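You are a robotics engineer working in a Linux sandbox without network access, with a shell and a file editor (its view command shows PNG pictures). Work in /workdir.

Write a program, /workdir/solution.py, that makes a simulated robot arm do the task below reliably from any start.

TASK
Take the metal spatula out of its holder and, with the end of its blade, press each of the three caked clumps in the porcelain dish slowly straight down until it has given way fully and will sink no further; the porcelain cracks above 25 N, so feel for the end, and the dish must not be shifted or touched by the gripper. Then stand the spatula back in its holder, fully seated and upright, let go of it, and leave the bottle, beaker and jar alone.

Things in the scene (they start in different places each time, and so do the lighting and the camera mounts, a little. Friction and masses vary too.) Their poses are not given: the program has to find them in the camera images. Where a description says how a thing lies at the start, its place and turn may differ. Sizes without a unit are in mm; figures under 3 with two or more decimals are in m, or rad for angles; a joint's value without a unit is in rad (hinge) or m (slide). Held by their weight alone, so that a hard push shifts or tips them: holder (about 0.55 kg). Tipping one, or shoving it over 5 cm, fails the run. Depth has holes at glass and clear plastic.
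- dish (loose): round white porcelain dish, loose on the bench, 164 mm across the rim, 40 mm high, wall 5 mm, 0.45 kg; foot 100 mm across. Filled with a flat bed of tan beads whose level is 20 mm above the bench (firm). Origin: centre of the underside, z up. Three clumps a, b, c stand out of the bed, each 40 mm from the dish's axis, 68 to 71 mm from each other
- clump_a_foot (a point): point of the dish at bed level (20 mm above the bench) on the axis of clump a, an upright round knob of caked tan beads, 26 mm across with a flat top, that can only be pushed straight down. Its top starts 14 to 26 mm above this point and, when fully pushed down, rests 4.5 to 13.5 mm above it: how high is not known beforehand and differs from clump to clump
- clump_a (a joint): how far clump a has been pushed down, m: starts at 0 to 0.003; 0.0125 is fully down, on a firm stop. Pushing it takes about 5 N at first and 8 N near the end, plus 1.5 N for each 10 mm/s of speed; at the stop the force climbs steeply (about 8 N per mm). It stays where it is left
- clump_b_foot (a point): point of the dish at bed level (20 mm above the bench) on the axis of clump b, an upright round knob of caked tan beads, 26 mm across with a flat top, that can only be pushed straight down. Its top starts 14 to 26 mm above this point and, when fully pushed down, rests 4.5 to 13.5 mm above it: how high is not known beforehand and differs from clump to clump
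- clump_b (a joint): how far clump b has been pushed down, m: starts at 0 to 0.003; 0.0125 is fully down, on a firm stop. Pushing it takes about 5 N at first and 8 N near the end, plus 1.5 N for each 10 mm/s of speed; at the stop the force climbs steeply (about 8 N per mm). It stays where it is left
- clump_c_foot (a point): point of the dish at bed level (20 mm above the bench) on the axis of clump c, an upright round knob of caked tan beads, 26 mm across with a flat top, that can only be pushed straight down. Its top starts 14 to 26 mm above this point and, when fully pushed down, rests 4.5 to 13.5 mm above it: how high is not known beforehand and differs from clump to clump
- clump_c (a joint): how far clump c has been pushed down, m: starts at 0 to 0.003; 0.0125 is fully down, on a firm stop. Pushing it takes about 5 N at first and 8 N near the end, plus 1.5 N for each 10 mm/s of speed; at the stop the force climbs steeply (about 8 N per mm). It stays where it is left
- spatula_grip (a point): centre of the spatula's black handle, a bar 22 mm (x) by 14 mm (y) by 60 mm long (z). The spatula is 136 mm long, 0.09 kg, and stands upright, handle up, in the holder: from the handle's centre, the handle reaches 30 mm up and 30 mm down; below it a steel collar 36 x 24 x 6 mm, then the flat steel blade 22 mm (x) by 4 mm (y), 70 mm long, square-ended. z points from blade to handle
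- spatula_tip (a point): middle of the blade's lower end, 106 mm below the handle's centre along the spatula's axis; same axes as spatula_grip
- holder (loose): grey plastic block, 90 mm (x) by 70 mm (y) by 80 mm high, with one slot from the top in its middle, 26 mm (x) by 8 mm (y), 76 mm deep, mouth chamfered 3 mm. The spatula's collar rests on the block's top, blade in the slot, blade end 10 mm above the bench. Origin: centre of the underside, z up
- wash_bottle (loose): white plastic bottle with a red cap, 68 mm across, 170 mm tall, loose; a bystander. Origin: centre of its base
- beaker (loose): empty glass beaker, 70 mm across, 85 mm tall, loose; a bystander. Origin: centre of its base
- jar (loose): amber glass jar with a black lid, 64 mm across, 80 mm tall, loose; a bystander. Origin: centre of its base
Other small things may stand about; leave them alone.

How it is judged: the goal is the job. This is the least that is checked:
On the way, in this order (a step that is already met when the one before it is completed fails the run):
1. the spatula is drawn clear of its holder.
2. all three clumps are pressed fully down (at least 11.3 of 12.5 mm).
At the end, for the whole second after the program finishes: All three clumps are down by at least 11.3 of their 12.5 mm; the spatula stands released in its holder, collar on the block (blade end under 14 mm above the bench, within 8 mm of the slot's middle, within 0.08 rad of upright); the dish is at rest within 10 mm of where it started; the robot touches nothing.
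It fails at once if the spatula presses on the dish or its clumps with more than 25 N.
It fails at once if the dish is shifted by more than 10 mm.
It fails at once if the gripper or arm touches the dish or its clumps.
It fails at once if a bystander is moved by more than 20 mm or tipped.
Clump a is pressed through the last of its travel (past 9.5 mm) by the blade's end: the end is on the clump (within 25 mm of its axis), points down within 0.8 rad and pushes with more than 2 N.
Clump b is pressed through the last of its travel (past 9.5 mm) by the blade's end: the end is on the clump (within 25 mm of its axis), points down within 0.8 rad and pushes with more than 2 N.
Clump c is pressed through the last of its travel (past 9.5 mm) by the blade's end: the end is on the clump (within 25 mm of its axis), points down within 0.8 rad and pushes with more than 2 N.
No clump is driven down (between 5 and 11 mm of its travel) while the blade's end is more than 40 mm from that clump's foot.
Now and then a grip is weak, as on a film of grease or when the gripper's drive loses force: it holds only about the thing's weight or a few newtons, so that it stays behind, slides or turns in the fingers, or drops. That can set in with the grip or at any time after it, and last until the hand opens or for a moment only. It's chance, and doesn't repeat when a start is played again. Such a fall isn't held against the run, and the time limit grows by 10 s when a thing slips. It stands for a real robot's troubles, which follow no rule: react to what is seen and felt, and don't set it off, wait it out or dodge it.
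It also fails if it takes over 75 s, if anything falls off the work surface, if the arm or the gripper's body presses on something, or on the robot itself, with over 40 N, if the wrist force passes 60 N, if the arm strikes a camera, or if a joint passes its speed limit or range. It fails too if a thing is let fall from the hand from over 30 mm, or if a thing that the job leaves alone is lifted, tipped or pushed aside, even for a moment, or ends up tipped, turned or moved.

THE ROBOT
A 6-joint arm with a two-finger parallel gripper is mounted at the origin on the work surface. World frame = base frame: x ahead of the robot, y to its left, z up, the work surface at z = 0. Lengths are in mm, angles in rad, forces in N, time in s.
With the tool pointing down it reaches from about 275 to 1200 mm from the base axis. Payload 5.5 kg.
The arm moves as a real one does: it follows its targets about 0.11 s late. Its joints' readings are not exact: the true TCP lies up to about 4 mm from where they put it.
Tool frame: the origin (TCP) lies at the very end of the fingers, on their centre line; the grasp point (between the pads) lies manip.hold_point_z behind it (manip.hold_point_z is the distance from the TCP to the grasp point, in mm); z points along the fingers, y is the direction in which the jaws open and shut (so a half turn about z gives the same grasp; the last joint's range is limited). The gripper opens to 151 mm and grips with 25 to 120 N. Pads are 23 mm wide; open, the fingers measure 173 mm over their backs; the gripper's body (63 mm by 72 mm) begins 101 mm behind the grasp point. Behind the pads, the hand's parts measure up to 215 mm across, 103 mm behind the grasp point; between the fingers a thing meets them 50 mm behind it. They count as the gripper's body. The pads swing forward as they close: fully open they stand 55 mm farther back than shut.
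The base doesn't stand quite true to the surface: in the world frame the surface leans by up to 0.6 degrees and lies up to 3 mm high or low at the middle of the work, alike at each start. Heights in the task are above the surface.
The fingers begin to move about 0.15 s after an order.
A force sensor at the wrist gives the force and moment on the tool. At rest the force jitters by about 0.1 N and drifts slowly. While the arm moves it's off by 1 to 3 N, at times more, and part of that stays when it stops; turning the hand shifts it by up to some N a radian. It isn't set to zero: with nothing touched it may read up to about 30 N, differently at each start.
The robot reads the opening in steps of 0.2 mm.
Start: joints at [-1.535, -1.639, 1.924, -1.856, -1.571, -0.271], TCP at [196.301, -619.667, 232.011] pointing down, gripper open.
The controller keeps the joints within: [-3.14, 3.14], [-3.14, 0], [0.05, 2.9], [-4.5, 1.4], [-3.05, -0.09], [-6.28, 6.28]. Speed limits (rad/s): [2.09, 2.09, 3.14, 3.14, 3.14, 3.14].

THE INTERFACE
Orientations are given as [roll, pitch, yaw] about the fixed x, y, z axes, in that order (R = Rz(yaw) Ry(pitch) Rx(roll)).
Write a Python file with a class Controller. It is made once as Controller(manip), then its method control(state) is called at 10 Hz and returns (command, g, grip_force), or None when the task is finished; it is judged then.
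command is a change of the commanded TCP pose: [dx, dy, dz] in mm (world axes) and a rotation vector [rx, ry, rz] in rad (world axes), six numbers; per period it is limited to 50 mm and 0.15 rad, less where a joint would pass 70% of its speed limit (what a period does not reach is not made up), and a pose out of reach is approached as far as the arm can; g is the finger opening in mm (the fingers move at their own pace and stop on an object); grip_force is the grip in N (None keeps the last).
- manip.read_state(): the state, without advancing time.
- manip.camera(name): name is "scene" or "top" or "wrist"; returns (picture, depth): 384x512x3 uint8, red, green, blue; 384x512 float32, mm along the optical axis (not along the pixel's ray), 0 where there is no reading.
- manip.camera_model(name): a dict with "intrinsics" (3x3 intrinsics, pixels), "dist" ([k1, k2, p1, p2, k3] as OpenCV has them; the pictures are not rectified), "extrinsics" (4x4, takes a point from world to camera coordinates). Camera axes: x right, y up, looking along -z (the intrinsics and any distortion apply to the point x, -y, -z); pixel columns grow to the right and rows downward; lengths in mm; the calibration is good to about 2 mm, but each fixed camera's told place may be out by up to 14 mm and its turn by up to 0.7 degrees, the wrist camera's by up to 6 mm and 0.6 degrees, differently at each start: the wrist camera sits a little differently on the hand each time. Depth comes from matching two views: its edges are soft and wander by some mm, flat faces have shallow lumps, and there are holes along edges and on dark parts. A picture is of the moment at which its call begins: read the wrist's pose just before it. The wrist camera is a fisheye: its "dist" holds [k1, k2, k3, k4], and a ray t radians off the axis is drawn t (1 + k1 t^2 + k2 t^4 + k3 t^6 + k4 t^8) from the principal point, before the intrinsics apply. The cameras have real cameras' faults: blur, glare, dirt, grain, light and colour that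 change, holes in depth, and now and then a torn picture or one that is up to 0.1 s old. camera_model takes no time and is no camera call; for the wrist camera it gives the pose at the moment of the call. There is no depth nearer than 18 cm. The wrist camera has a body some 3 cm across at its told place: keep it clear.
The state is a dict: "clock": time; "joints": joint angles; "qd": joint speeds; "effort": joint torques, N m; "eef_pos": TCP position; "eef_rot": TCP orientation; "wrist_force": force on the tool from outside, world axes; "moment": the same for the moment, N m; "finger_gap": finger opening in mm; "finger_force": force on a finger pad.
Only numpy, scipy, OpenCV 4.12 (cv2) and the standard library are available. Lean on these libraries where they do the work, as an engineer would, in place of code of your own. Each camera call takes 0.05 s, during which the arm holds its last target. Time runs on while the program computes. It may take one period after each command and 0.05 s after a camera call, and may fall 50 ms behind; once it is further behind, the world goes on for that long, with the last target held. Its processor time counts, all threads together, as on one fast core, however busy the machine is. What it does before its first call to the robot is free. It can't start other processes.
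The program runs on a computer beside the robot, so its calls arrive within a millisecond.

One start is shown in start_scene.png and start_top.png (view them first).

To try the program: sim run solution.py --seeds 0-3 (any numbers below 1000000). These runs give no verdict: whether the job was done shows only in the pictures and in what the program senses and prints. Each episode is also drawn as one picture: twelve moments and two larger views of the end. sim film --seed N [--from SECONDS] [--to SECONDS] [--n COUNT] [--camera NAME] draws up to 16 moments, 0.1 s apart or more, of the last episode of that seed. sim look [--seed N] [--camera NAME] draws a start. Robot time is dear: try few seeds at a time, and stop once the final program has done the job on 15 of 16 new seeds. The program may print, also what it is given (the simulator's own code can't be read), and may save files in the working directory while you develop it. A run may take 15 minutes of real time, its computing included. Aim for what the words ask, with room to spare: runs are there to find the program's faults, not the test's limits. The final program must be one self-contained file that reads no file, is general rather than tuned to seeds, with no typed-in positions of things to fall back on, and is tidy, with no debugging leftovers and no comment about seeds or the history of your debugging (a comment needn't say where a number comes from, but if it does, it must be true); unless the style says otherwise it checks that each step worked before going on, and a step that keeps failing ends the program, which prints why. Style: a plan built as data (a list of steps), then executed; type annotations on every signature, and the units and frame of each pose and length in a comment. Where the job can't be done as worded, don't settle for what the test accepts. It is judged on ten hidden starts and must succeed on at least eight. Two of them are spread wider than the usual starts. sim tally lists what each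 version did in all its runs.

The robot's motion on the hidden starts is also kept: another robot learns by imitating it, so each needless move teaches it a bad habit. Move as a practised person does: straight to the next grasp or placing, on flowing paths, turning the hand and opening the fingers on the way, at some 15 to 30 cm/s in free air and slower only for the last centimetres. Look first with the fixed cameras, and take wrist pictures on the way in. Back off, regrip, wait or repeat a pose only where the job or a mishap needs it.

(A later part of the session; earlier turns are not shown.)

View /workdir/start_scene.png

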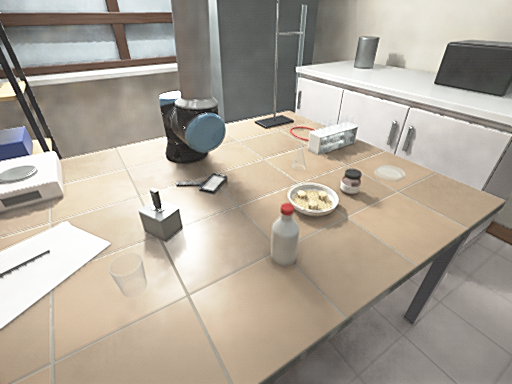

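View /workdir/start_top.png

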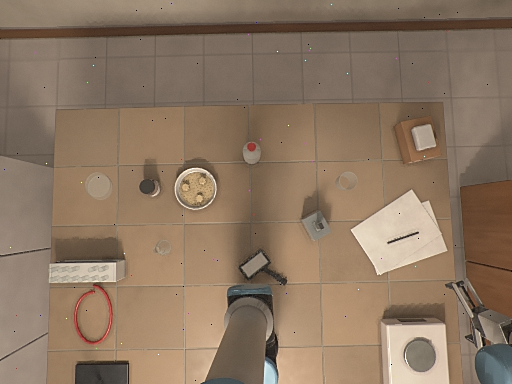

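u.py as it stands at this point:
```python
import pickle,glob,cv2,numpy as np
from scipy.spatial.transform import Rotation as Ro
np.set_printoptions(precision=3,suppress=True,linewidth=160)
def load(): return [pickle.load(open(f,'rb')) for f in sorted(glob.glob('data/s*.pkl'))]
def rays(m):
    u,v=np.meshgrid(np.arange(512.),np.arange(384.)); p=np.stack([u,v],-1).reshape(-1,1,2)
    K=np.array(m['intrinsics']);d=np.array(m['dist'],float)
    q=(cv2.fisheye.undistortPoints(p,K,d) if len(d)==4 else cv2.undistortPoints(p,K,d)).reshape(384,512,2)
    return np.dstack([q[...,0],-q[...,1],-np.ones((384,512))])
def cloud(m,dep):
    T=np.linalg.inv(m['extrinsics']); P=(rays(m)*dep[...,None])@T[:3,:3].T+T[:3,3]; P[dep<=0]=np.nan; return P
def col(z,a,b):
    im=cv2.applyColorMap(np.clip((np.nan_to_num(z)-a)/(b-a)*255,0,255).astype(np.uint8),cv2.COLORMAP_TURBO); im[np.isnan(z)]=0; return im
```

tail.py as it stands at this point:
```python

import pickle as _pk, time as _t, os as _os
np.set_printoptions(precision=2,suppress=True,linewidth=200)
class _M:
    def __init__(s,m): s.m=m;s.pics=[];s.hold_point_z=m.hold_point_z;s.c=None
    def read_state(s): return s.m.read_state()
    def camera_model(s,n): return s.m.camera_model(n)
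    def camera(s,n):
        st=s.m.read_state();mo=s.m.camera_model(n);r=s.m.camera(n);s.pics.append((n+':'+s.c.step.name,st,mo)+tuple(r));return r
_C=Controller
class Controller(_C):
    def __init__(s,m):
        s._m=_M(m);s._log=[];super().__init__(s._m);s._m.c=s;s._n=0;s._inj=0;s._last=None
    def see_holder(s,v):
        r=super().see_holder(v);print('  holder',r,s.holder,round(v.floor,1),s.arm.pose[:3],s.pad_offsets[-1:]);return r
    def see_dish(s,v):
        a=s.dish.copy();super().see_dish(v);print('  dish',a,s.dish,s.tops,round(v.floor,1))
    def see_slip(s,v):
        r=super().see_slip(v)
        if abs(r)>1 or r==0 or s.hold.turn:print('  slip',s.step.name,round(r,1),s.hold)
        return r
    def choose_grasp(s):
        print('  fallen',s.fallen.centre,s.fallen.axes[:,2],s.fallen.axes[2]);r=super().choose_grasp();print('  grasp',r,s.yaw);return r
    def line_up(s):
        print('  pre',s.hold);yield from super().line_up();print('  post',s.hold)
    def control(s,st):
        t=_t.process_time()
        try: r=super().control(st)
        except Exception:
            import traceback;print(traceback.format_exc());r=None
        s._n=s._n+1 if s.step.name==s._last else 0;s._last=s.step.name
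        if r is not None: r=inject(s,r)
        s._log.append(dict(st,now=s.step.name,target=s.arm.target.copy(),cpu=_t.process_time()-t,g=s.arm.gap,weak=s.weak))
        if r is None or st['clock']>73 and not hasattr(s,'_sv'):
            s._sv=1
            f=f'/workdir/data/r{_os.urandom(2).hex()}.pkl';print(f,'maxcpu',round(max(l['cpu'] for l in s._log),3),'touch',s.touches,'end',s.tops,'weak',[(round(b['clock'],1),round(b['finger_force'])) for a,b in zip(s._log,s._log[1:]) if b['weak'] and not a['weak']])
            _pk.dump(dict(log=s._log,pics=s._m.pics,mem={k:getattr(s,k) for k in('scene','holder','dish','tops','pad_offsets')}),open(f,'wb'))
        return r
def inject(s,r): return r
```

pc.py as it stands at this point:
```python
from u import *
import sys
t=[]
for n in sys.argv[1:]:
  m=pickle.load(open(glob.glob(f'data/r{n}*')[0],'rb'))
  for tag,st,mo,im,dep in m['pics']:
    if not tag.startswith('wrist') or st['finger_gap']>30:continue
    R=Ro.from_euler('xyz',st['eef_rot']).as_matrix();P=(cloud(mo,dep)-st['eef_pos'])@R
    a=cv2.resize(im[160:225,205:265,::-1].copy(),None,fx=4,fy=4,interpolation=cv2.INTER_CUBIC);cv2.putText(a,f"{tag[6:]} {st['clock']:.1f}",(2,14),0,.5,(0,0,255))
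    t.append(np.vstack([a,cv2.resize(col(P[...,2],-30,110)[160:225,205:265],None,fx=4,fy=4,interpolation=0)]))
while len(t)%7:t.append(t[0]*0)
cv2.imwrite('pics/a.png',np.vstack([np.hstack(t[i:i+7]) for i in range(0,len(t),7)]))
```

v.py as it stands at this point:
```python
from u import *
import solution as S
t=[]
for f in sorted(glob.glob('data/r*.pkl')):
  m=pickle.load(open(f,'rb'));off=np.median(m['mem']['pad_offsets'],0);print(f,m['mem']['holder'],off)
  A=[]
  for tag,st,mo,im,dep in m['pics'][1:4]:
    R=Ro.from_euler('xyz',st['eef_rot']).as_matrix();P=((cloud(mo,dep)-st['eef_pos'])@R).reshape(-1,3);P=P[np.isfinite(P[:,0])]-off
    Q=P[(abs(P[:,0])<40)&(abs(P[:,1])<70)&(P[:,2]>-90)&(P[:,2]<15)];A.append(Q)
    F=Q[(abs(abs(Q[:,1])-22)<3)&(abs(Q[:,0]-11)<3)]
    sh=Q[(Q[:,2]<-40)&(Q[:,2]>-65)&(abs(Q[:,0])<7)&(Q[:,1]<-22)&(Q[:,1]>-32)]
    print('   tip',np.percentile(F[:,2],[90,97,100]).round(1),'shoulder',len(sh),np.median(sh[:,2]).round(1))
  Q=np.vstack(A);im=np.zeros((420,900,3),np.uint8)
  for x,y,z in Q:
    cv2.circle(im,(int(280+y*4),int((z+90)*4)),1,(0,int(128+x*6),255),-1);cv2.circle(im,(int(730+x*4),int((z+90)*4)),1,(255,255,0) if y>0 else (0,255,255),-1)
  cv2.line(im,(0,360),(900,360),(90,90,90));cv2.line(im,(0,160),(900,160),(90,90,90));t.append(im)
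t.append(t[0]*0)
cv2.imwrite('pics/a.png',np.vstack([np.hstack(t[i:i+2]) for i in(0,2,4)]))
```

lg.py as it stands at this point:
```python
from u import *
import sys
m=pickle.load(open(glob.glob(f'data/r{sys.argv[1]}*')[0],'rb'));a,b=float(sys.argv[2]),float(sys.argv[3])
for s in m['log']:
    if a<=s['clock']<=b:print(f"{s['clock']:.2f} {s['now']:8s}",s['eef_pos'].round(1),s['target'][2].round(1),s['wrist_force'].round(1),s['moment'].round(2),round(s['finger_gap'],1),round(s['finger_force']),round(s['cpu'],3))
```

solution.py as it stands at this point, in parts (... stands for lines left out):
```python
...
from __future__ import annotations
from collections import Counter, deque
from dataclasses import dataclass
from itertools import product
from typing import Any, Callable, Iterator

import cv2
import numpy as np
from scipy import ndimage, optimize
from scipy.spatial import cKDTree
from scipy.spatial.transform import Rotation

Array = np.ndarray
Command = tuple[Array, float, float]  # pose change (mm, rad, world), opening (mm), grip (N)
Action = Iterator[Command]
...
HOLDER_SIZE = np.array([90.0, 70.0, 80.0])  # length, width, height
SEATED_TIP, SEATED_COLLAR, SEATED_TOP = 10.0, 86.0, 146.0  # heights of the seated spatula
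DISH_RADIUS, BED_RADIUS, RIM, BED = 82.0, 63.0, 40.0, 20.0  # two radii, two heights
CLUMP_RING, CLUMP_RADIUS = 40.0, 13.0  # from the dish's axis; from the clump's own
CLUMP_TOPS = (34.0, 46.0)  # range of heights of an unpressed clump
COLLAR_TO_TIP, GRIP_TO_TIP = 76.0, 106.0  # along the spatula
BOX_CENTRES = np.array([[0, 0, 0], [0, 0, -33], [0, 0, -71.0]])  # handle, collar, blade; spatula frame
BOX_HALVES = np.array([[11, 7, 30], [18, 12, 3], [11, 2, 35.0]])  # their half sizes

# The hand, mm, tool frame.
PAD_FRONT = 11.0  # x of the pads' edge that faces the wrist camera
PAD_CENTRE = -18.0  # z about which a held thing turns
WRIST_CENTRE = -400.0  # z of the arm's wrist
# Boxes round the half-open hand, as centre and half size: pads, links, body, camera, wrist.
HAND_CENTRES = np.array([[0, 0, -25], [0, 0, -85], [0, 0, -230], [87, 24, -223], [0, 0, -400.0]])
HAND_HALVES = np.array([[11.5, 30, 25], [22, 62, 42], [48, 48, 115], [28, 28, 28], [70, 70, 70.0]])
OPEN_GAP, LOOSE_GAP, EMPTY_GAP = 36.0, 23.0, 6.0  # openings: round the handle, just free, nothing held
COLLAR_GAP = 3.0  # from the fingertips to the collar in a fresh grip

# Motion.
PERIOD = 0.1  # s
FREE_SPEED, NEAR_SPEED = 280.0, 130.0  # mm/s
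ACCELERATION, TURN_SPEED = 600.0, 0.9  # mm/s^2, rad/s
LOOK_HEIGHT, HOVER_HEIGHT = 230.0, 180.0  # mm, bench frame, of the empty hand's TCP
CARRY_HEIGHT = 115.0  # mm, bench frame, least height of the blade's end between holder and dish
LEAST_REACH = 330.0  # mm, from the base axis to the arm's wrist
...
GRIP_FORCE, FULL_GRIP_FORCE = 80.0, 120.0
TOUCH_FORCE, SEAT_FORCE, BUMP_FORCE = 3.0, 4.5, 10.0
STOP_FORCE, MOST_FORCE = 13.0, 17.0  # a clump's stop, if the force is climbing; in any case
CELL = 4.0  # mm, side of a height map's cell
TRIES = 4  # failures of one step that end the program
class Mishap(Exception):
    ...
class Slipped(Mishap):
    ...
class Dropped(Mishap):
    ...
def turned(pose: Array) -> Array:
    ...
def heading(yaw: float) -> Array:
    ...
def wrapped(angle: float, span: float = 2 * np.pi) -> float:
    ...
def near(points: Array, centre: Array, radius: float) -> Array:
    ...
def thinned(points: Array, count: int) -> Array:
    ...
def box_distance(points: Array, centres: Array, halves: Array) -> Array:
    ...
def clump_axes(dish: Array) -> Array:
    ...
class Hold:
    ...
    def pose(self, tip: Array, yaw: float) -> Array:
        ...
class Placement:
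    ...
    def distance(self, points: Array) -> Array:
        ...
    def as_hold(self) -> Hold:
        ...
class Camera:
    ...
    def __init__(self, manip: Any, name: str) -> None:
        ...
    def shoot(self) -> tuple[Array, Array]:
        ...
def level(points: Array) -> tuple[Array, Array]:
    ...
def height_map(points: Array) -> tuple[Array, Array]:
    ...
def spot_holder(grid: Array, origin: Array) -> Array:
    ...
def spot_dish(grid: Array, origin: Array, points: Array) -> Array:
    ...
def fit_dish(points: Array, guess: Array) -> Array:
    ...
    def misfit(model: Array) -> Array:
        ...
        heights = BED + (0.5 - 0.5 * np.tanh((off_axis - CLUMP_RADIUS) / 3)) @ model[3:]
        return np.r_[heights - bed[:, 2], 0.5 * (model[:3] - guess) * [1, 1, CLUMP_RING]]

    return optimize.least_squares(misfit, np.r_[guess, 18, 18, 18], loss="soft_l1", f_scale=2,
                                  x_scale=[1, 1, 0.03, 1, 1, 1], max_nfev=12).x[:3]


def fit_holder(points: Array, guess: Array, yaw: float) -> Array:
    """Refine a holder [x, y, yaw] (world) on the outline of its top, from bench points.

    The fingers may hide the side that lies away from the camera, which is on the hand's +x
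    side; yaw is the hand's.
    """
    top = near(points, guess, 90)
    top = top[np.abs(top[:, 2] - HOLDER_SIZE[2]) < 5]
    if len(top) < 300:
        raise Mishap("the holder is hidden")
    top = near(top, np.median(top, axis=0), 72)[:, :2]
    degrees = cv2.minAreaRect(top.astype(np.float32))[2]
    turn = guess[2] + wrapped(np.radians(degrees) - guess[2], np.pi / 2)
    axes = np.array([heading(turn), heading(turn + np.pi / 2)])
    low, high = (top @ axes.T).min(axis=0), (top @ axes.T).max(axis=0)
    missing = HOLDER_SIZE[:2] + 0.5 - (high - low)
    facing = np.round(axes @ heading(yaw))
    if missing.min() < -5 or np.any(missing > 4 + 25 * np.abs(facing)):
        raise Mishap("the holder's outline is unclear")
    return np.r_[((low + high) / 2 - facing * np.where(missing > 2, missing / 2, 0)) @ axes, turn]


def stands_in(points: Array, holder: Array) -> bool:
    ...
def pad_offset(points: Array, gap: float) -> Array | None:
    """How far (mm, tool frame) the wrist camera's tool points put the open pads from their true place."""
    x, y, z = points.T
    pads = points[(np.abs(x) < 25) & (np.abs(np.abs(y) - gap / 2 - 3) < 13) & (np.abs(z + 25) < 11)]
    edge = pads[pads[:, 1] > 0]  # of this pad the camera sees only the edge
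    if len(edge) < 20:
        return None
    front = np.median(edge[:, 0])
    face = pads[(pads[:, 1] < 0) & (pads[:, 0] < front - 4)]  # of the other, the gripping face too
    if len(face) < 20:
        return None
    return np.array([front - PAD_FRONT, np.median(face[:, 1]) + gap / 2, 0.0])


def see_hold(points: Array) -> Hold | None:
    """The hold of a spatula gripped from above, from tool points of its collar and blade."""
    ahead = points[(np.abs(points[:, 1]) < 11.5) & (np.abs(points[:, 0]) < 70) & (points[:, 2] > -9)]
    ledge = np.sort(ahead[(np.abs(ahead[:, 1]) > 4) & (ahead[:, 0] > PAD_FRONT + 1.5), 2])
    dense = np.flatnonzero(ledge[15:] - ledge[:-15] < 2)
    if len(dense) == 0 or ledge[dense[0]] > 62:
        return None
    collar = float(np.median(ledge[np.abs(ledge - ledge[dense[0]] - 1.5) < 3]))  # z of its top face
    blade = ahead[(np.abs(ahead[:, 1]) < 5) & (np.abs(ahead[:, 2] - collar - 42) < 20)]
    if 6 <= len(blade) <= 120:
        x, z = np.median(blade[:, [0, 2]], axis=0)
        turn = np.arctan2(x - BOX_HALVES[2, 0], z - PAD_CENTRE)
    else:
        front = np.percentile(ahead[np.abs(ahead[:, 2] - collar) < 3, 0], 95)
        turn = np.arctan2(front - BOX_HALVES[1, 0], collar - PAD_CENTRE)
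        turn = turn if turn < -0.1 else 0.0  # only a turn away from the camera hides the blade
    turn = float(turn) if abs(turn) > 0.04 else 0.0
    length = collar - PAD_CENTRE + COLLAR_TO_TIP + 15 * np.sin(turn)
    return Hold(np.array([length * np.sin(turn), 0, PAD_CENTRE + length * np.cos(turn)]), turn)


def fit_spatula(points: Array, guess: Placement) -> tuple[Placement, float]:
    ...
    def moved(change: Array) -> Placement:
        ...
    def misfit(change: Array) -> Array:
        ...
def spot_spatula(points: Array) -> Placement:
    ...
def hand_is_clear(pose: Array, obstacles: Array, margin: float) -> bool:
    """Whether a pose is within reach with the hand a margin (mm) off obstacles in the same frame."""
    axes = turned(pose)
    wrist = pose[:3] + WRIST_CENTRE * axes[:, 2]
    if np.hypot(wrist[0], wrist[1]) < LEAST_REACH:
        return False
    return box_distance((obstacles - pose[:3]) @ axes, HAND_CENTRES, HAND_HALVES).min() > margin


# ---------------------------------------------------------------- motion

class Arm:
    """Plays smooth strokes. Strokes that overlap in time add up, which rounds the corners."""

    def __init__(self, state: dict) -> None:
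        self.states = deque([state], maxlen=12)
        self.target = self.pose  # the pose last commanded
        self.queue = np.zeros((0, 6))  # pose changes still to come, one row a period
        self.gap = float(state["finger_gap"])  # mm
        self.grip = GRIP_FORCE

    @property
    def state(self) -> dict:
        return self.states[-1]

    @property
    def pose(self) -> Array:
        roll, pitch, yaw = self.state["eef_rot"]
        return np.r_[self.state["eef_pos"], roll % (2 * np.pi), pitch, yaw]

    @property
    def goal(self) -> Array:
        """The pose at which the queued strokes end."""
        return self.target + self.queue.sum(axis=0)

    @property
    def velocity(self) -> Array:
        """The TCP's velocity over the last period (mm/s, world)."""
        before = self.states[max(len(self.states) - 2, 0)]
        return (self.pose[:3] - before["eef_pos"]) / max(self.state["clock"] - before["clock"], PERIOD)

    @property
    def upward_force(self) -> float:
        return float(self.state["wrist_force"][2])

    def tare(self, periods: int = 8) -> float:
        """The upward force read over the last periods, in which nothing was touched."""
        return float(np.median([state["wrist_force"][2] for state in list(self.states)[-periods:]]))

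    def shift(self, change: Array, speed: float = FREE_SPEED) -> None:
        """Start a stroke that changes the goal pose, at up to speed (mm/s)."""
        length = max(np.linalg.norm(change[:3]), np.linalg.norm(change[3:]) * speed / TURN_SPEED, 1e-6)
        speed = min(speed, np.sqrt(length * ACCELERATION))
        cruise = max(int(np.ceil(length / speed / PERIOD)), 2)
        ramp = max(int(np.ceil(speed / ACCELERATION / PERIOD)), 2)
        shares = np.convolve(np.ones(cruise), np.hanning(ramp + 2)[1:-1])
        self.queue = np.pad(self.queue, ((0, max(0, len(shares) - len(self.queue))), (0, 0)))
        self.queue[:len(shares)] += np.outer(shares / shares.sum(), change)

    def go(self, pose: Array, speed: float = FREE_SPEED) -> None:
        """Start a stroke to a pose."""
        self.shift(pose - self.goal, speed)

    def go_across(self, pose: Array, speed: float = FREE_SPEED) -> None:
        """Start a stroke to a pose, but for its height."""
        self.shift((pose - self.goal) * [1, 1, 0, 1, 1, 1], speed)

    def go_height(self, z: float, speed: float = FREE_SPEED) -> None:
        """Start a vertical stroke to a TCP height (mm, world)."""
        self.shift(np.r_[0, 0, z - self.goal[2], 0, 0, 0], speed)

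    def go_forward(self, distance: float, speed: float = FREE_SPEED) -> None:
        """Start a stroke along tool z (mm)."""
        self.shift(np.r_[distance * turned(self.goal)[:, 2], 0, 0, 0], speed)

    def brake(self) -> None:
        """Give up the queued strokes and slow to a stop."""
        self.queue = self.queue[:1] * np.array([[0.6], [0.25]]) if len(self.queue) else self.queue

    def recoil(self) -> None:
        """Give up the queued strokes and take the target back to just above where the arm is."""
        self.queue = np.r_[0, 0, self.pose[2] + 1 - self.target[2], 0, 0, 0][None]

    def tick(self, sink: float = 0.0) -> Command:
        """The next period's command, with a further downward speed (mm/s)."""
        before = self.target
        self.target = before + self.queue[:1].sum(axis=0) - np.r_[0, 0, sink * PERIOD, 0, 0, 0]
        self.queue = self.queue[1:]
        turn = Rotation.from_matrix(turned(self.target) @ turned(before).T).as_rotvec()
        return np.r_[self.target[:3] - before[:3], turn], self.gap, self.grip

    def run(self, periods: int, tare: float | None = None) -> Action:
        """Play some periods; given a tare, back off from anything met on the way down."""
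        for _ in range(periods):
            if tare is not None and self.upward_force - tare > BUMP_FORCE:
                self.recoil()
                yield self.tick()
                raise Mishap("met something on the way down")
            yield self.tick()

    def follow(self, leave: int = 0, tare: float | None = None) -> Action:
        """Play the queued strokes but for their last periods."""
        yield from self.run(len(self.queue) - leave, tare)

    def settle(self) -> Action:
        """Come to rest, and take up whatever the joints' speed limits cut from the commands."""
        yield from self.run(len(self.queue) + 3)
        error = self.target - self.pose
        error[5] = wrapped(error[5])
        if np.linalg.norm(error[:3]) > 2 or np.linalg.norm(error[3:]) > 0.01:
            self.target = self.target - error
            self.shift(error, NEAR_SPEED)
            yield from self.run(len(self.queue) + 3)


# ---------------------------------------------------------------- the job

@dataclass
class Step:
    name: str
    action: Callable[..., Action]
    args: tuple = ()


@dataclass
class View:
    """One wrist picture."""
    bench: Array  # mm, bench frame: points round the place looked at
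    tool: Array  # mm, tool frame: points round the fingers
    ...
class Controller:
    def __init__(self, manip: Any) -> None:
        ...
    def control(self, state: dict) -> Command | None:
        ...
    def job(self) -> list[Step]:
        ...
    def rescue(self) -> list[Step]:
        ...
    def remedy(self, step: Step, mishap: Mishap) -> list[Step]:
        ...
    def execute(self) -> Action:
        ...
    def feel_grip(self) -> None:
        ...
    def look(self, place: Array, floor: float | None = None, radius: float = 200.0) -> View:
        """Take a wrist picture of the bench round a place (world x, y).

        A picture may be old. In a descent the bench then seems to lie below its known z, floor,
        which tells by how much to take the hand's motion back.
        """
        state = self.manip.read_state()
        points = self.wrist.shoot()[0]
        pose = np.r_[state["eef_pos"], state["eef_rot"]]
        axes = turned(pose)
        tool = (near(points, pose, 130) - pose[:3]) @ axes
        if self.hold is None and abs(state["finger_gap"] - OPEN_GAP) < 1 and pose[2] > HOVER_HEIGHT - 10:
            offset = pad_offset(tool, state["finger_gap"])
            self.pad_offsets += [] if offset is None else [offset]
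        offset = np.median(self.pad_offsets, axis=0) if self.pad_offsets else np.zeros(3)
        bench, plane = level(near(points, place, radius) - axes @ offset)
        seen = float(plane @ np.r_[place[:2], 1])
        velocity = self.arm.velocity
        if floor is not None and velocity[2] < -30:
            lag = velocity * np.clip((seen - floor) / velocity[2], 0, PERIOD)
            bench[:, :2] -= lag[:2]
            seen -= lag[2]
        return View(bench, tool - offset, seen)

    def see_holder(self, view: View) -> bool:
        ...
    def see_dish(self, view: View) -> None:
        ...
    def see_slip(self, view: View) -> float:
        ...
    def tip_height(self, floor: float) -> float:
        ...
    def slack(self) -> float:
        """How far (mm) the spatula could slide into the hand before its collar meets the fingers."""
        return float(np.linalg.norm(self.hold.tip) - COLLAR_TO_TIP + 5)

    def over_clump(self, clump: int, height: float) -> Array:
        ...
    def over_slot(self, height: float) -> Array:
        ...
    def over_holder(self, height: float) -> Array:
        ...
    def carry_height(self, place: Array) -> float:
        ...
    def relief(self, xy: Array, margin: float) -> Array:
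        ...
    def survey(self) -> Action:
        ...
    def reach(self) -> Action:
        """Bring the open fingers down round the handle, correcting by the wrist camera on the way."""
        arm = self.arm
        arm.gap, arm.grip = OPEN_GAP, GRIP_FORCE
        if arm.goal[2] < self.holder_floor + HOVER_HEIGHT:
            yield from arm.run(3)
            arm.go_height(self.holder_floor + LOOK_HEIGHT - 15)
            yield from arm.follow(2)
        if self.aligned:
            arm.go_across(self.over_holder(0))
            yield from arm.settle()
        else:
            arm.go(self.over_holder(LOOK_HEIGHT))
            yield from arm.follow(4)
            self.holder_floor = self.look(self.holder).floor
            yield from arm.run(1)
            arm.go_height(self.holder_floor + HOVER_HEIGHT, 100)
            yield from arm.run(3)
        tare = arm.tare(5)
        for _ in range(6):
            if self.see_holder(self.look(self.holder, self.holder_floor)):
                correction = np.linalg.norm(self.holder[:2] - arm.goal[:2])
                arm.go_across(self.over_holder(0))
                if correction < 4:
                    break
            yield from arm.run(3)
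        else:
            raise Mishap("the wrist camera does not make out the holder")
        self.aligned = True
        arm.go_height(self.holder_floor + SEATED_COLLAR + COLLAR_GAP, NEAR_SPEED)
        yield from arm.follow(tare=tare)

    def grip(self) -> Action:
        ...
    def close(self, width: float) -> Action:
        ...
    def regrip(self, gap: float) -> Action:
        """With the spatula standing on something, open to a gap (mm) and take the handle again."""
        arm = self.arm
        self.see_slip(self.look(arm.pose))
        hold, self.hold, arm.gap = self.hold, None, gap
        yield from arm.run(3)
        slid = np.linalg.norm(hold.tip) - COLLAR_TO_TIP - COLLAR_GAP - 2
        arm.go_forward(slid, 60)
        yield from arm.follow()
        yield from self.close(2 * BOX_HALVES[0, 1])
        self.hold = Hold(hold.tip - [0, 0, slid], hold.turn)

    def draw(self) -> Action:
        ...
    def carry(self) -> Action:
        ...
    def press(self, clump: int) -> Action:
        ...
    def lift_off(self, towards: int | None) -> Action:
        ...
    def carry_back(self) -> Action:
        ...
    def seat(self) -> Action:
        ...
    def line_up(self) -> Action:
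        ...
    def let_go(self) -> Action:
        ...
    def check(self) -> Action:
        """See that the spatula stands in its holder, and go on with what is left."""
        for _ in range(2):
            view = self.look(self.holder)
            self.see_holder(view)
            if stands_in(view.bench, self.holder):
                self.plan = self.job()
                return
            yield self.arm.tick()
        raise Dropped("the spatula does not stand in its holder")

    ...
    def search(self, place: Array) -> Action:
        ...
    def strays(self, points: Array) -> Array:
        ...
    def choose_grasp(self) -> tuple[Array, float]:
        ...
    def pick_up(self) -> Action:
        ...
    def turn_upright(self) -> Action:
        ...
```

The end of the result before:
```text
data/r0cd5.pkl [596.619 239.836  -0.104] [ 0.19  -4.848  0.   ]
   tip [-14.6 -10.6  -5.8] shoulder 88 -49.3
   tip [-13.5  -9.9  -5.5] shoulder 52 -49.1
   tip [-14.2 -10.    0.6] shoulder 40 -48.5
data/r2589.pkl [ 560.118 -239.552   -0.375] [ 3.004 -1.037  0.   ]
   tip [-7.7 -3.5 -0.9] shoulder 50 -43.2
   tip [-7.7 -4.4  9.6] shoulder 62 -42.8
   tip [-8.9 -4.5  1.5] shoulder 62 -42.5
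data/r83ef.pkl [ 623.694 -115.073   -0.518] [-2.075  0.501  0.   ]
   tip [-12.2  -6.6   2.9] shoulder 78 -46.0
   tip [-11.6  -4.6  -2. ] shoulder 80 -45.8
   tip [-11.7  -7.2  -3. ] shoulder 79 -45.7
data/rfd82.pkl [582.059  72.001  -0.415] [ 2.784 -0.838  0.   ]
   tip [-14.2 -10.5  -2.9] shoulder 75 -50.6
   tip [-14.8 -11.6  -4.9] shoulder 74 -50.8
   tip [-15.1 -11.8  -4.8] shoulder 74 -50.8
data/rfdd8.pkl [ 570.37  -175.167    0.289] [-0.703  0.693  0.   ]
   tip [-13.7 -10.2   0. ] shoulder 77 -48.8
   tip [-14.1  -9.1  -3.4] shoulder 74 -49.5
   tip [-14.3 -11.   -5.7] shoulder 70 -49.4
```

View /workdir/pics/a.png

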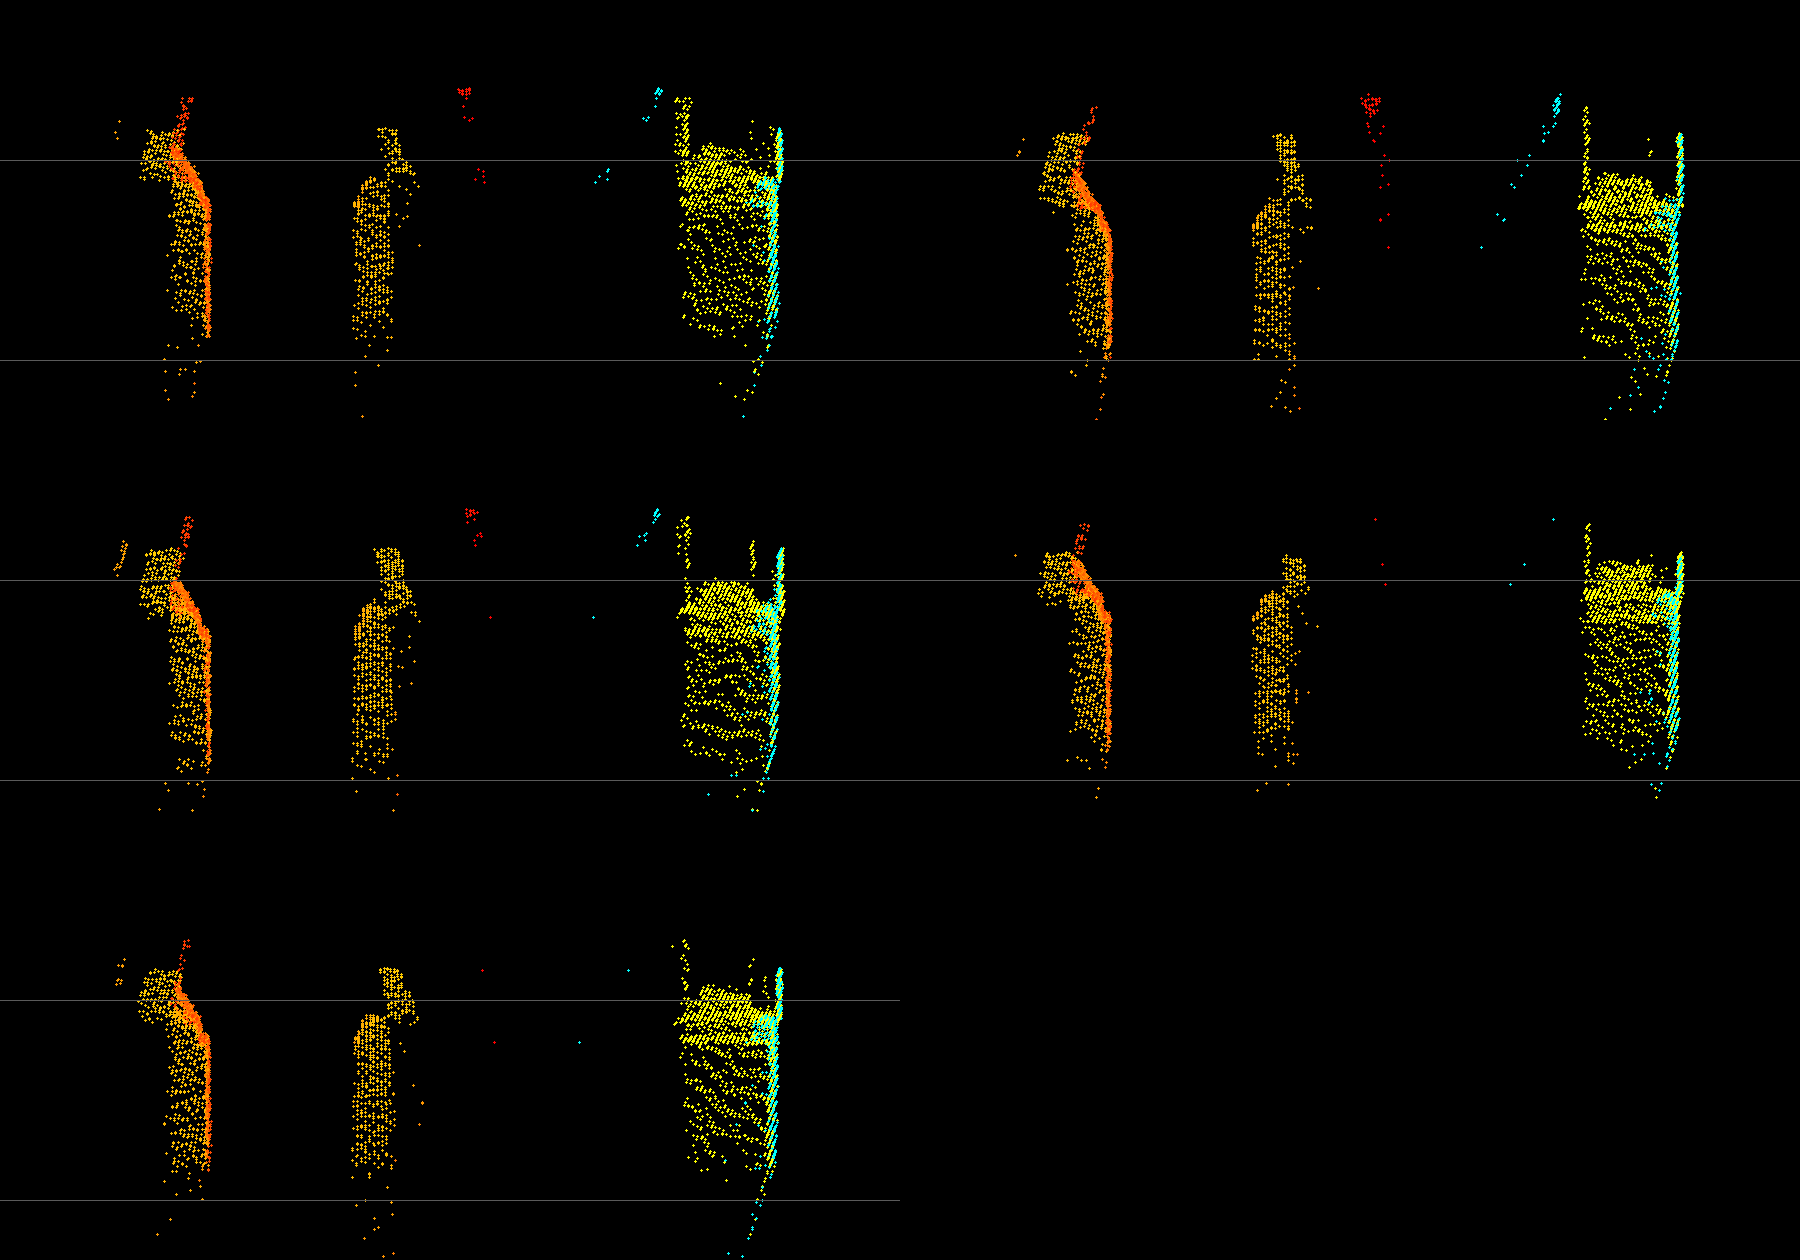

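```bash
cd /workdir; cat > p1.py <<'E'
import re
s=open('solution.py').read()
def rep(a,b,n=1):
    global s
    assert s.count(a)==n,(a,s.count(a));s=s.replace(a,b)
rep('''PAD_CENTRE = -18.0 ''','''PAD_SHOULDER = -48.2  # z of the slope behind a pad, at OPEN_GAP
PAD_CENTRE = -18.0 ''')
rep('''    return np.array([front - PAD_FRONT, np.median(face[:, 1]) + gap / 2, 0.0])''',
'''    inner = np.median(face[:, 1])
    shoulder = z[(np.abs(x - front + PAD_FRONT) < 7) & (np.abs(y - inner + 9) < 5) & (np.abs(z - PAD_SHOULDER) < 16)]
    if len(shoulder) < 15:
        return None
    return np.array([front - PAD_FRONT, inner + gap / 2, np.median(shoulder) - PAD_SHOULDER])''')
a=s.index("    axes = np.array([heading(turn), heading(turn + np.pi / 2)])");b=s.index("    facing = np.round")
s=s[:a]+'''    for _ in range(2):
        axes = np.array([heading(turn), heading(turn + np.pi / 2)])
        local = top @ axes.T
        sides = [straight_edge(local[:, 1 - axis], sign * local[:, axis]) for sign in (-1, 1) for axis in (0, 1)]
        reach, slopes = np.array(sides).T
        turn += np.median(slopes * [1, -1, -1, 1])
    low, high = -reach[:2], reach[2:]
    missing = HOLDER_SIZE[:2] - 1 - (high - low)
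'''+s[b:]
rep('''def fit_holder(''','''def straight_edge(along: Array, out: Array) -> tuple[float, float]:
    """Distance (mm) and slope of the side of a patch of points that lies farthest out."""
    strips = ((along - along.min()) / 5).astype(int)
    inner = np.unique(strips)[1:-1]
    if len(inner) < 5:
        raise Mishap("the holder's outline is unclear")
    edge = np.array(ndimage.maximum(out, strips, inner))
    return float(np.median(edge)), float(stats.siegelslopes(edge, 5.0 * inner)[0])


def fit_holder(''')
rep("import ndimage, optimize","import ndimage, optimize, stats")
a=s.index("    blade = ahead[(np.abs(ahead[:, 1]) < 5)");b=s.index("    length = collar - PAD_CENTRE")
s=s[:a]+'''    front = np.percentile(ahead[np.abs(ahead[:, 2] - collar) < 3, 0], 95) - BOX_HALVES[1, 0]
    blade = ahead[(np.abs(ahead[:, 1]) < 5) & (np.abs(ahead[:, 2] - collar - 42) < 20)]
    turn = 0.0
    if len(blade) >= 6:
        x, z = np.median(blade[:, [0, 2]], axis=0)
        turn = float(np.arctan2(x - BOX_HALVES[2, 0], z - PAD_CENTRE))
    elif front < -3.5:  # a turn away from the camera hides the blade behind the collar
        turn = float(np.arctan2(front, collar - PAD_CENTRE))
    if abs(turn) < 0.05 or abs(front - turn * (collar - PAD_CENTRE)) > 4:
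        turn = 0.0  # too small to tell, or not borne out by the collar's front edge
'''+s[b:]
rep('''        tool = (near(points, pose, 130) - pose[:3]) @ axes
''','')
rep('''            offset = pad_offset(tool, state["finger_gap"])''','''            offset = pad_offset((near(points, pose, 70) - pose[:3]) @ axes, state["finger_gap"])''')
rep('''        bench, plane = level(near(points, place, radius) - axes @ offset)
        seen = float(plane @ np.r_[place[:2], 1])
''','''        points = points - axes @ offset
        bench, plane = level(near(points, place, radius))
        seen = float(plane @ np.r_[place[:2], 1])
        aloft = near(points, pose, 130)
        heights = aloft[:, 2] - aloft[:, :2] @ plane[:2] - plane[2]
        over_holder = np.linalg.norm(aloft[:, :2] - self.holder[:2], axis=1) < 85
        aloft = aloft[heights > np.where(over_holder, HOLDER_SIZE[2] + 3, CLUMP_TOPS[1] + 6)]
''')
rep("View(bench, tool - offset, seen)","View(bench, (aloft - pose[:3]) @ axes, seen)")
rep("points round the fingers","points round the fingers, without bench, dish and holder")
rep("COLLAR_GAP = 3.0  # from the fingertips to the collar in a fresh grip","COLLAR_GAP = 4.0  # from the fingertips to the collar in a fresh grip\nGRIP_HEIGHT = SEATED_COLLAR + COLLAR_GAP - 1.5  # bench frame, of the TCP; closing lifts it a little")
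rep("self.holder_floor + SEATED_COLLAR + COLLAR_GAP,","self.holder_floor + GRIP_HEIGHT,")
rep("COLLAR_TO_TIP - COLLAR_GAP - 2","COLLAR_TO_TIP - COLLAR_GAP")
rep("- COLLAR_TO_TIP + 5)","- COLLAR_TO_TIP + 3)")
open('solution.py','w').write(s)
s=open('tail.py').read()
rep("s.pics.append((n+':'+s.c.step.name,st,mo)+tuple(r));","s.put('pics',(n+':'+s.c.step.name,st,mo)+tuple(r));")
rep("    def read_state(s)","""    def put(s,k,v):
        if not hasattr(s,'f'): n=f'/workdir/data/r{_os.urandom(2).hex()}.pkl';s.f=open(n,'wb');print(n)
        _pk.dump((k,v),s.f);s.f.flush()
    def read_state(s)""")
a=s.index("        if r is None or st");b=s.index("        return r\ndef inject")
s=s[:a]+"""        s._m.put('log',s._log[-1])
        if s._n==0: s._m.put('mem',{k:getattr(s,k) for k in('scene','holder','dish','tops','pad_offsets')})
        if len(s._log)>1 and s.weak and not s._log[-2]['weak']: print('  WEAK',round(st['clock'],1),s.step.name,round(st['finger_force']))
        if r is None: print('maxcpu',round(max(l['cpu'] for l in s._log[1:]),3),'touch',s.touches,'end',s.tops)
"""+s[b:]
open('tail.py','w').write(s)
E
python3 p1.py; cat >> u.py <<'E'
def rd(n):
    f=open(glob.glob(f'data/r{n}*')[0],'rb');m=dict(log=[],pics=[],mem=[])
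    while True:
        try:k,v=pickle.load(f)
        except Exception:return m
        m[k].append(v)
E
sed -i "s/pickle.load(open(glob.glob(f'data\/r{sys.argv\[1\]}\*')\[0\],'rb'))/rd(sys.argv[1])/; s/{s\['now'\]:8s}/{s['now'][:12]:12s}/; s/s\['moment'\].round(2),/s['eef_rot'].round(2),/" lg.py; sed -i "s/pickle.load(open(glob.glob(f'data\/r{n}\*')\[0\],'rb'))/rd(n)/" pc.py
cat > v.py <<'E'
from u import *
import solution as S,time
for f in sorted(glob.glob('data/r*.pkl')):
  m=pickle.load(open(f,'rb'));ho=m['mem']['holder'];print(f,ho)
  for tag,st,mo,im,dep in m['pics'][1:]:
    if not any(k in tag for k in('reach','check','draw','back')):continue
    R=Ro.from_euler('xyz',st['eef_rot']).as_matrix();W=cloud(mo,dep).reshape(-1,3);W=W[np.isfinite(W[:,0])]
    b,pl=S.level(S.near(W,ho,200));t=time.time()
    try:h=S.fit_holder(b,ho+[5,5,.1],st['eef_rot'][2])
    except S.Mishap as e:h=e
    print('  ',tag[6:12],h,round(time.time()-t,3),S.pad_offset((W-st['eef_pos'])@R,st['finger_gap']) if st['finger_gap']>30 else '')
E
python3 v.py
```

```text
data/r0cd5.pkl [596.619 239.836  -0.104]
   reach  [598.111 253.504  -0.102] 0.006 [ 0.041 -4.785 -1.071]
   reach  [597.796 244.806  -0.101] 0.004 [ 0.293 -4.738 -0.775]
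   reach  [597.361 240.795  -0.119] 0.004 [ 0.251 -5.111 -0.642]
   draw t the holder's outline is unclear 0.004 
   carry  the holder's outline is unclear 0.004 
   check  [597.484 244.86   -0.106] 0.004 [ 0.129 -4.912 -0.678]
data/r2589.pkl [ 560.118 -239.552   -0.375]
   reach  [ 565.282 -232.505   -0.363] 0.004 [ 3.015 -0.949  5.413]
   reach  [ 562.042 -239.788   -0.38 ] 0.005 [ 3.159 -1.087  5.938]
   reach  [ 562.73  -239.35    -0.383] 0.004 [ 2.993 -1.018  6.318]
   draw t the holder's outline is unclear 0.005 
   carry  [ 563.016 -254.497   -0.393] 0.005 
   check  [ 562.303 -239.094   -0.38 ] 0.006 [ 2.895 -1.055  5.93 ]
data/r83ef.pkl [ 623.694 -115.073   -0.518]
   reach  [ 620.774 -115.269   -0.538] 0.004 [-2.152  0.358  2.148]
   reach  [ 621.497 -114.26    -0.549] 0.005 [-2.241  0.53   2.442]
   reach  [ 621.467 -114.668   -0.539] 0.005 [-1.999  0.629  2.496]
   draw t the holder's outline is unclear 0.003 
   carry  [ 629.423 -128.331   -0.542] 0.003 
   check  [ 621.273 -114.174   -0.528] 0.003 [-1.963  0.473  1.927]
data/rfd82.pkl [582.059  72.001  -0.415]
   reach  [584.361  70.353  -0.415] 0.004 [ 2.985 -0.814 -2.481]
   reach  [587.798  76.563  -0.414] 0.005 [ 2.639 -0.43  -2.492]
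   reach  [585.605  72.189  -0.41 ] 0.005 [ 2.929 -0.981 -2.7  ]
   draw t the holder's outline is unclear 0.005 
   carry  the holder's outline is unclear 0.004 
   check  [585.284  71.953  -0.403] 0.005 [ 2.348 -0.862 -2.261]
data/rfdd8.pkl [ 570.37  -175.167    0.289]
   reach  [ 569.537 -176.234    0.272] 0.006 [-0.76   0.782 -0.537]
   reach  [ 569.357 -175.967    0.279] 0.005 [-0.646  0.738 -0.789]
   reach  [ 567.964 -176.476    0.273] 0.005 [-0.509  0.649 -1.283]
   draw t the holder's outline is unclear 0.006 
   carry  [ 569.227 -184.846    0.284] 0.005 
   check  [ 569.438 -175.991    0.285] 0.005 [-0.919  0.54  -1.091]
```

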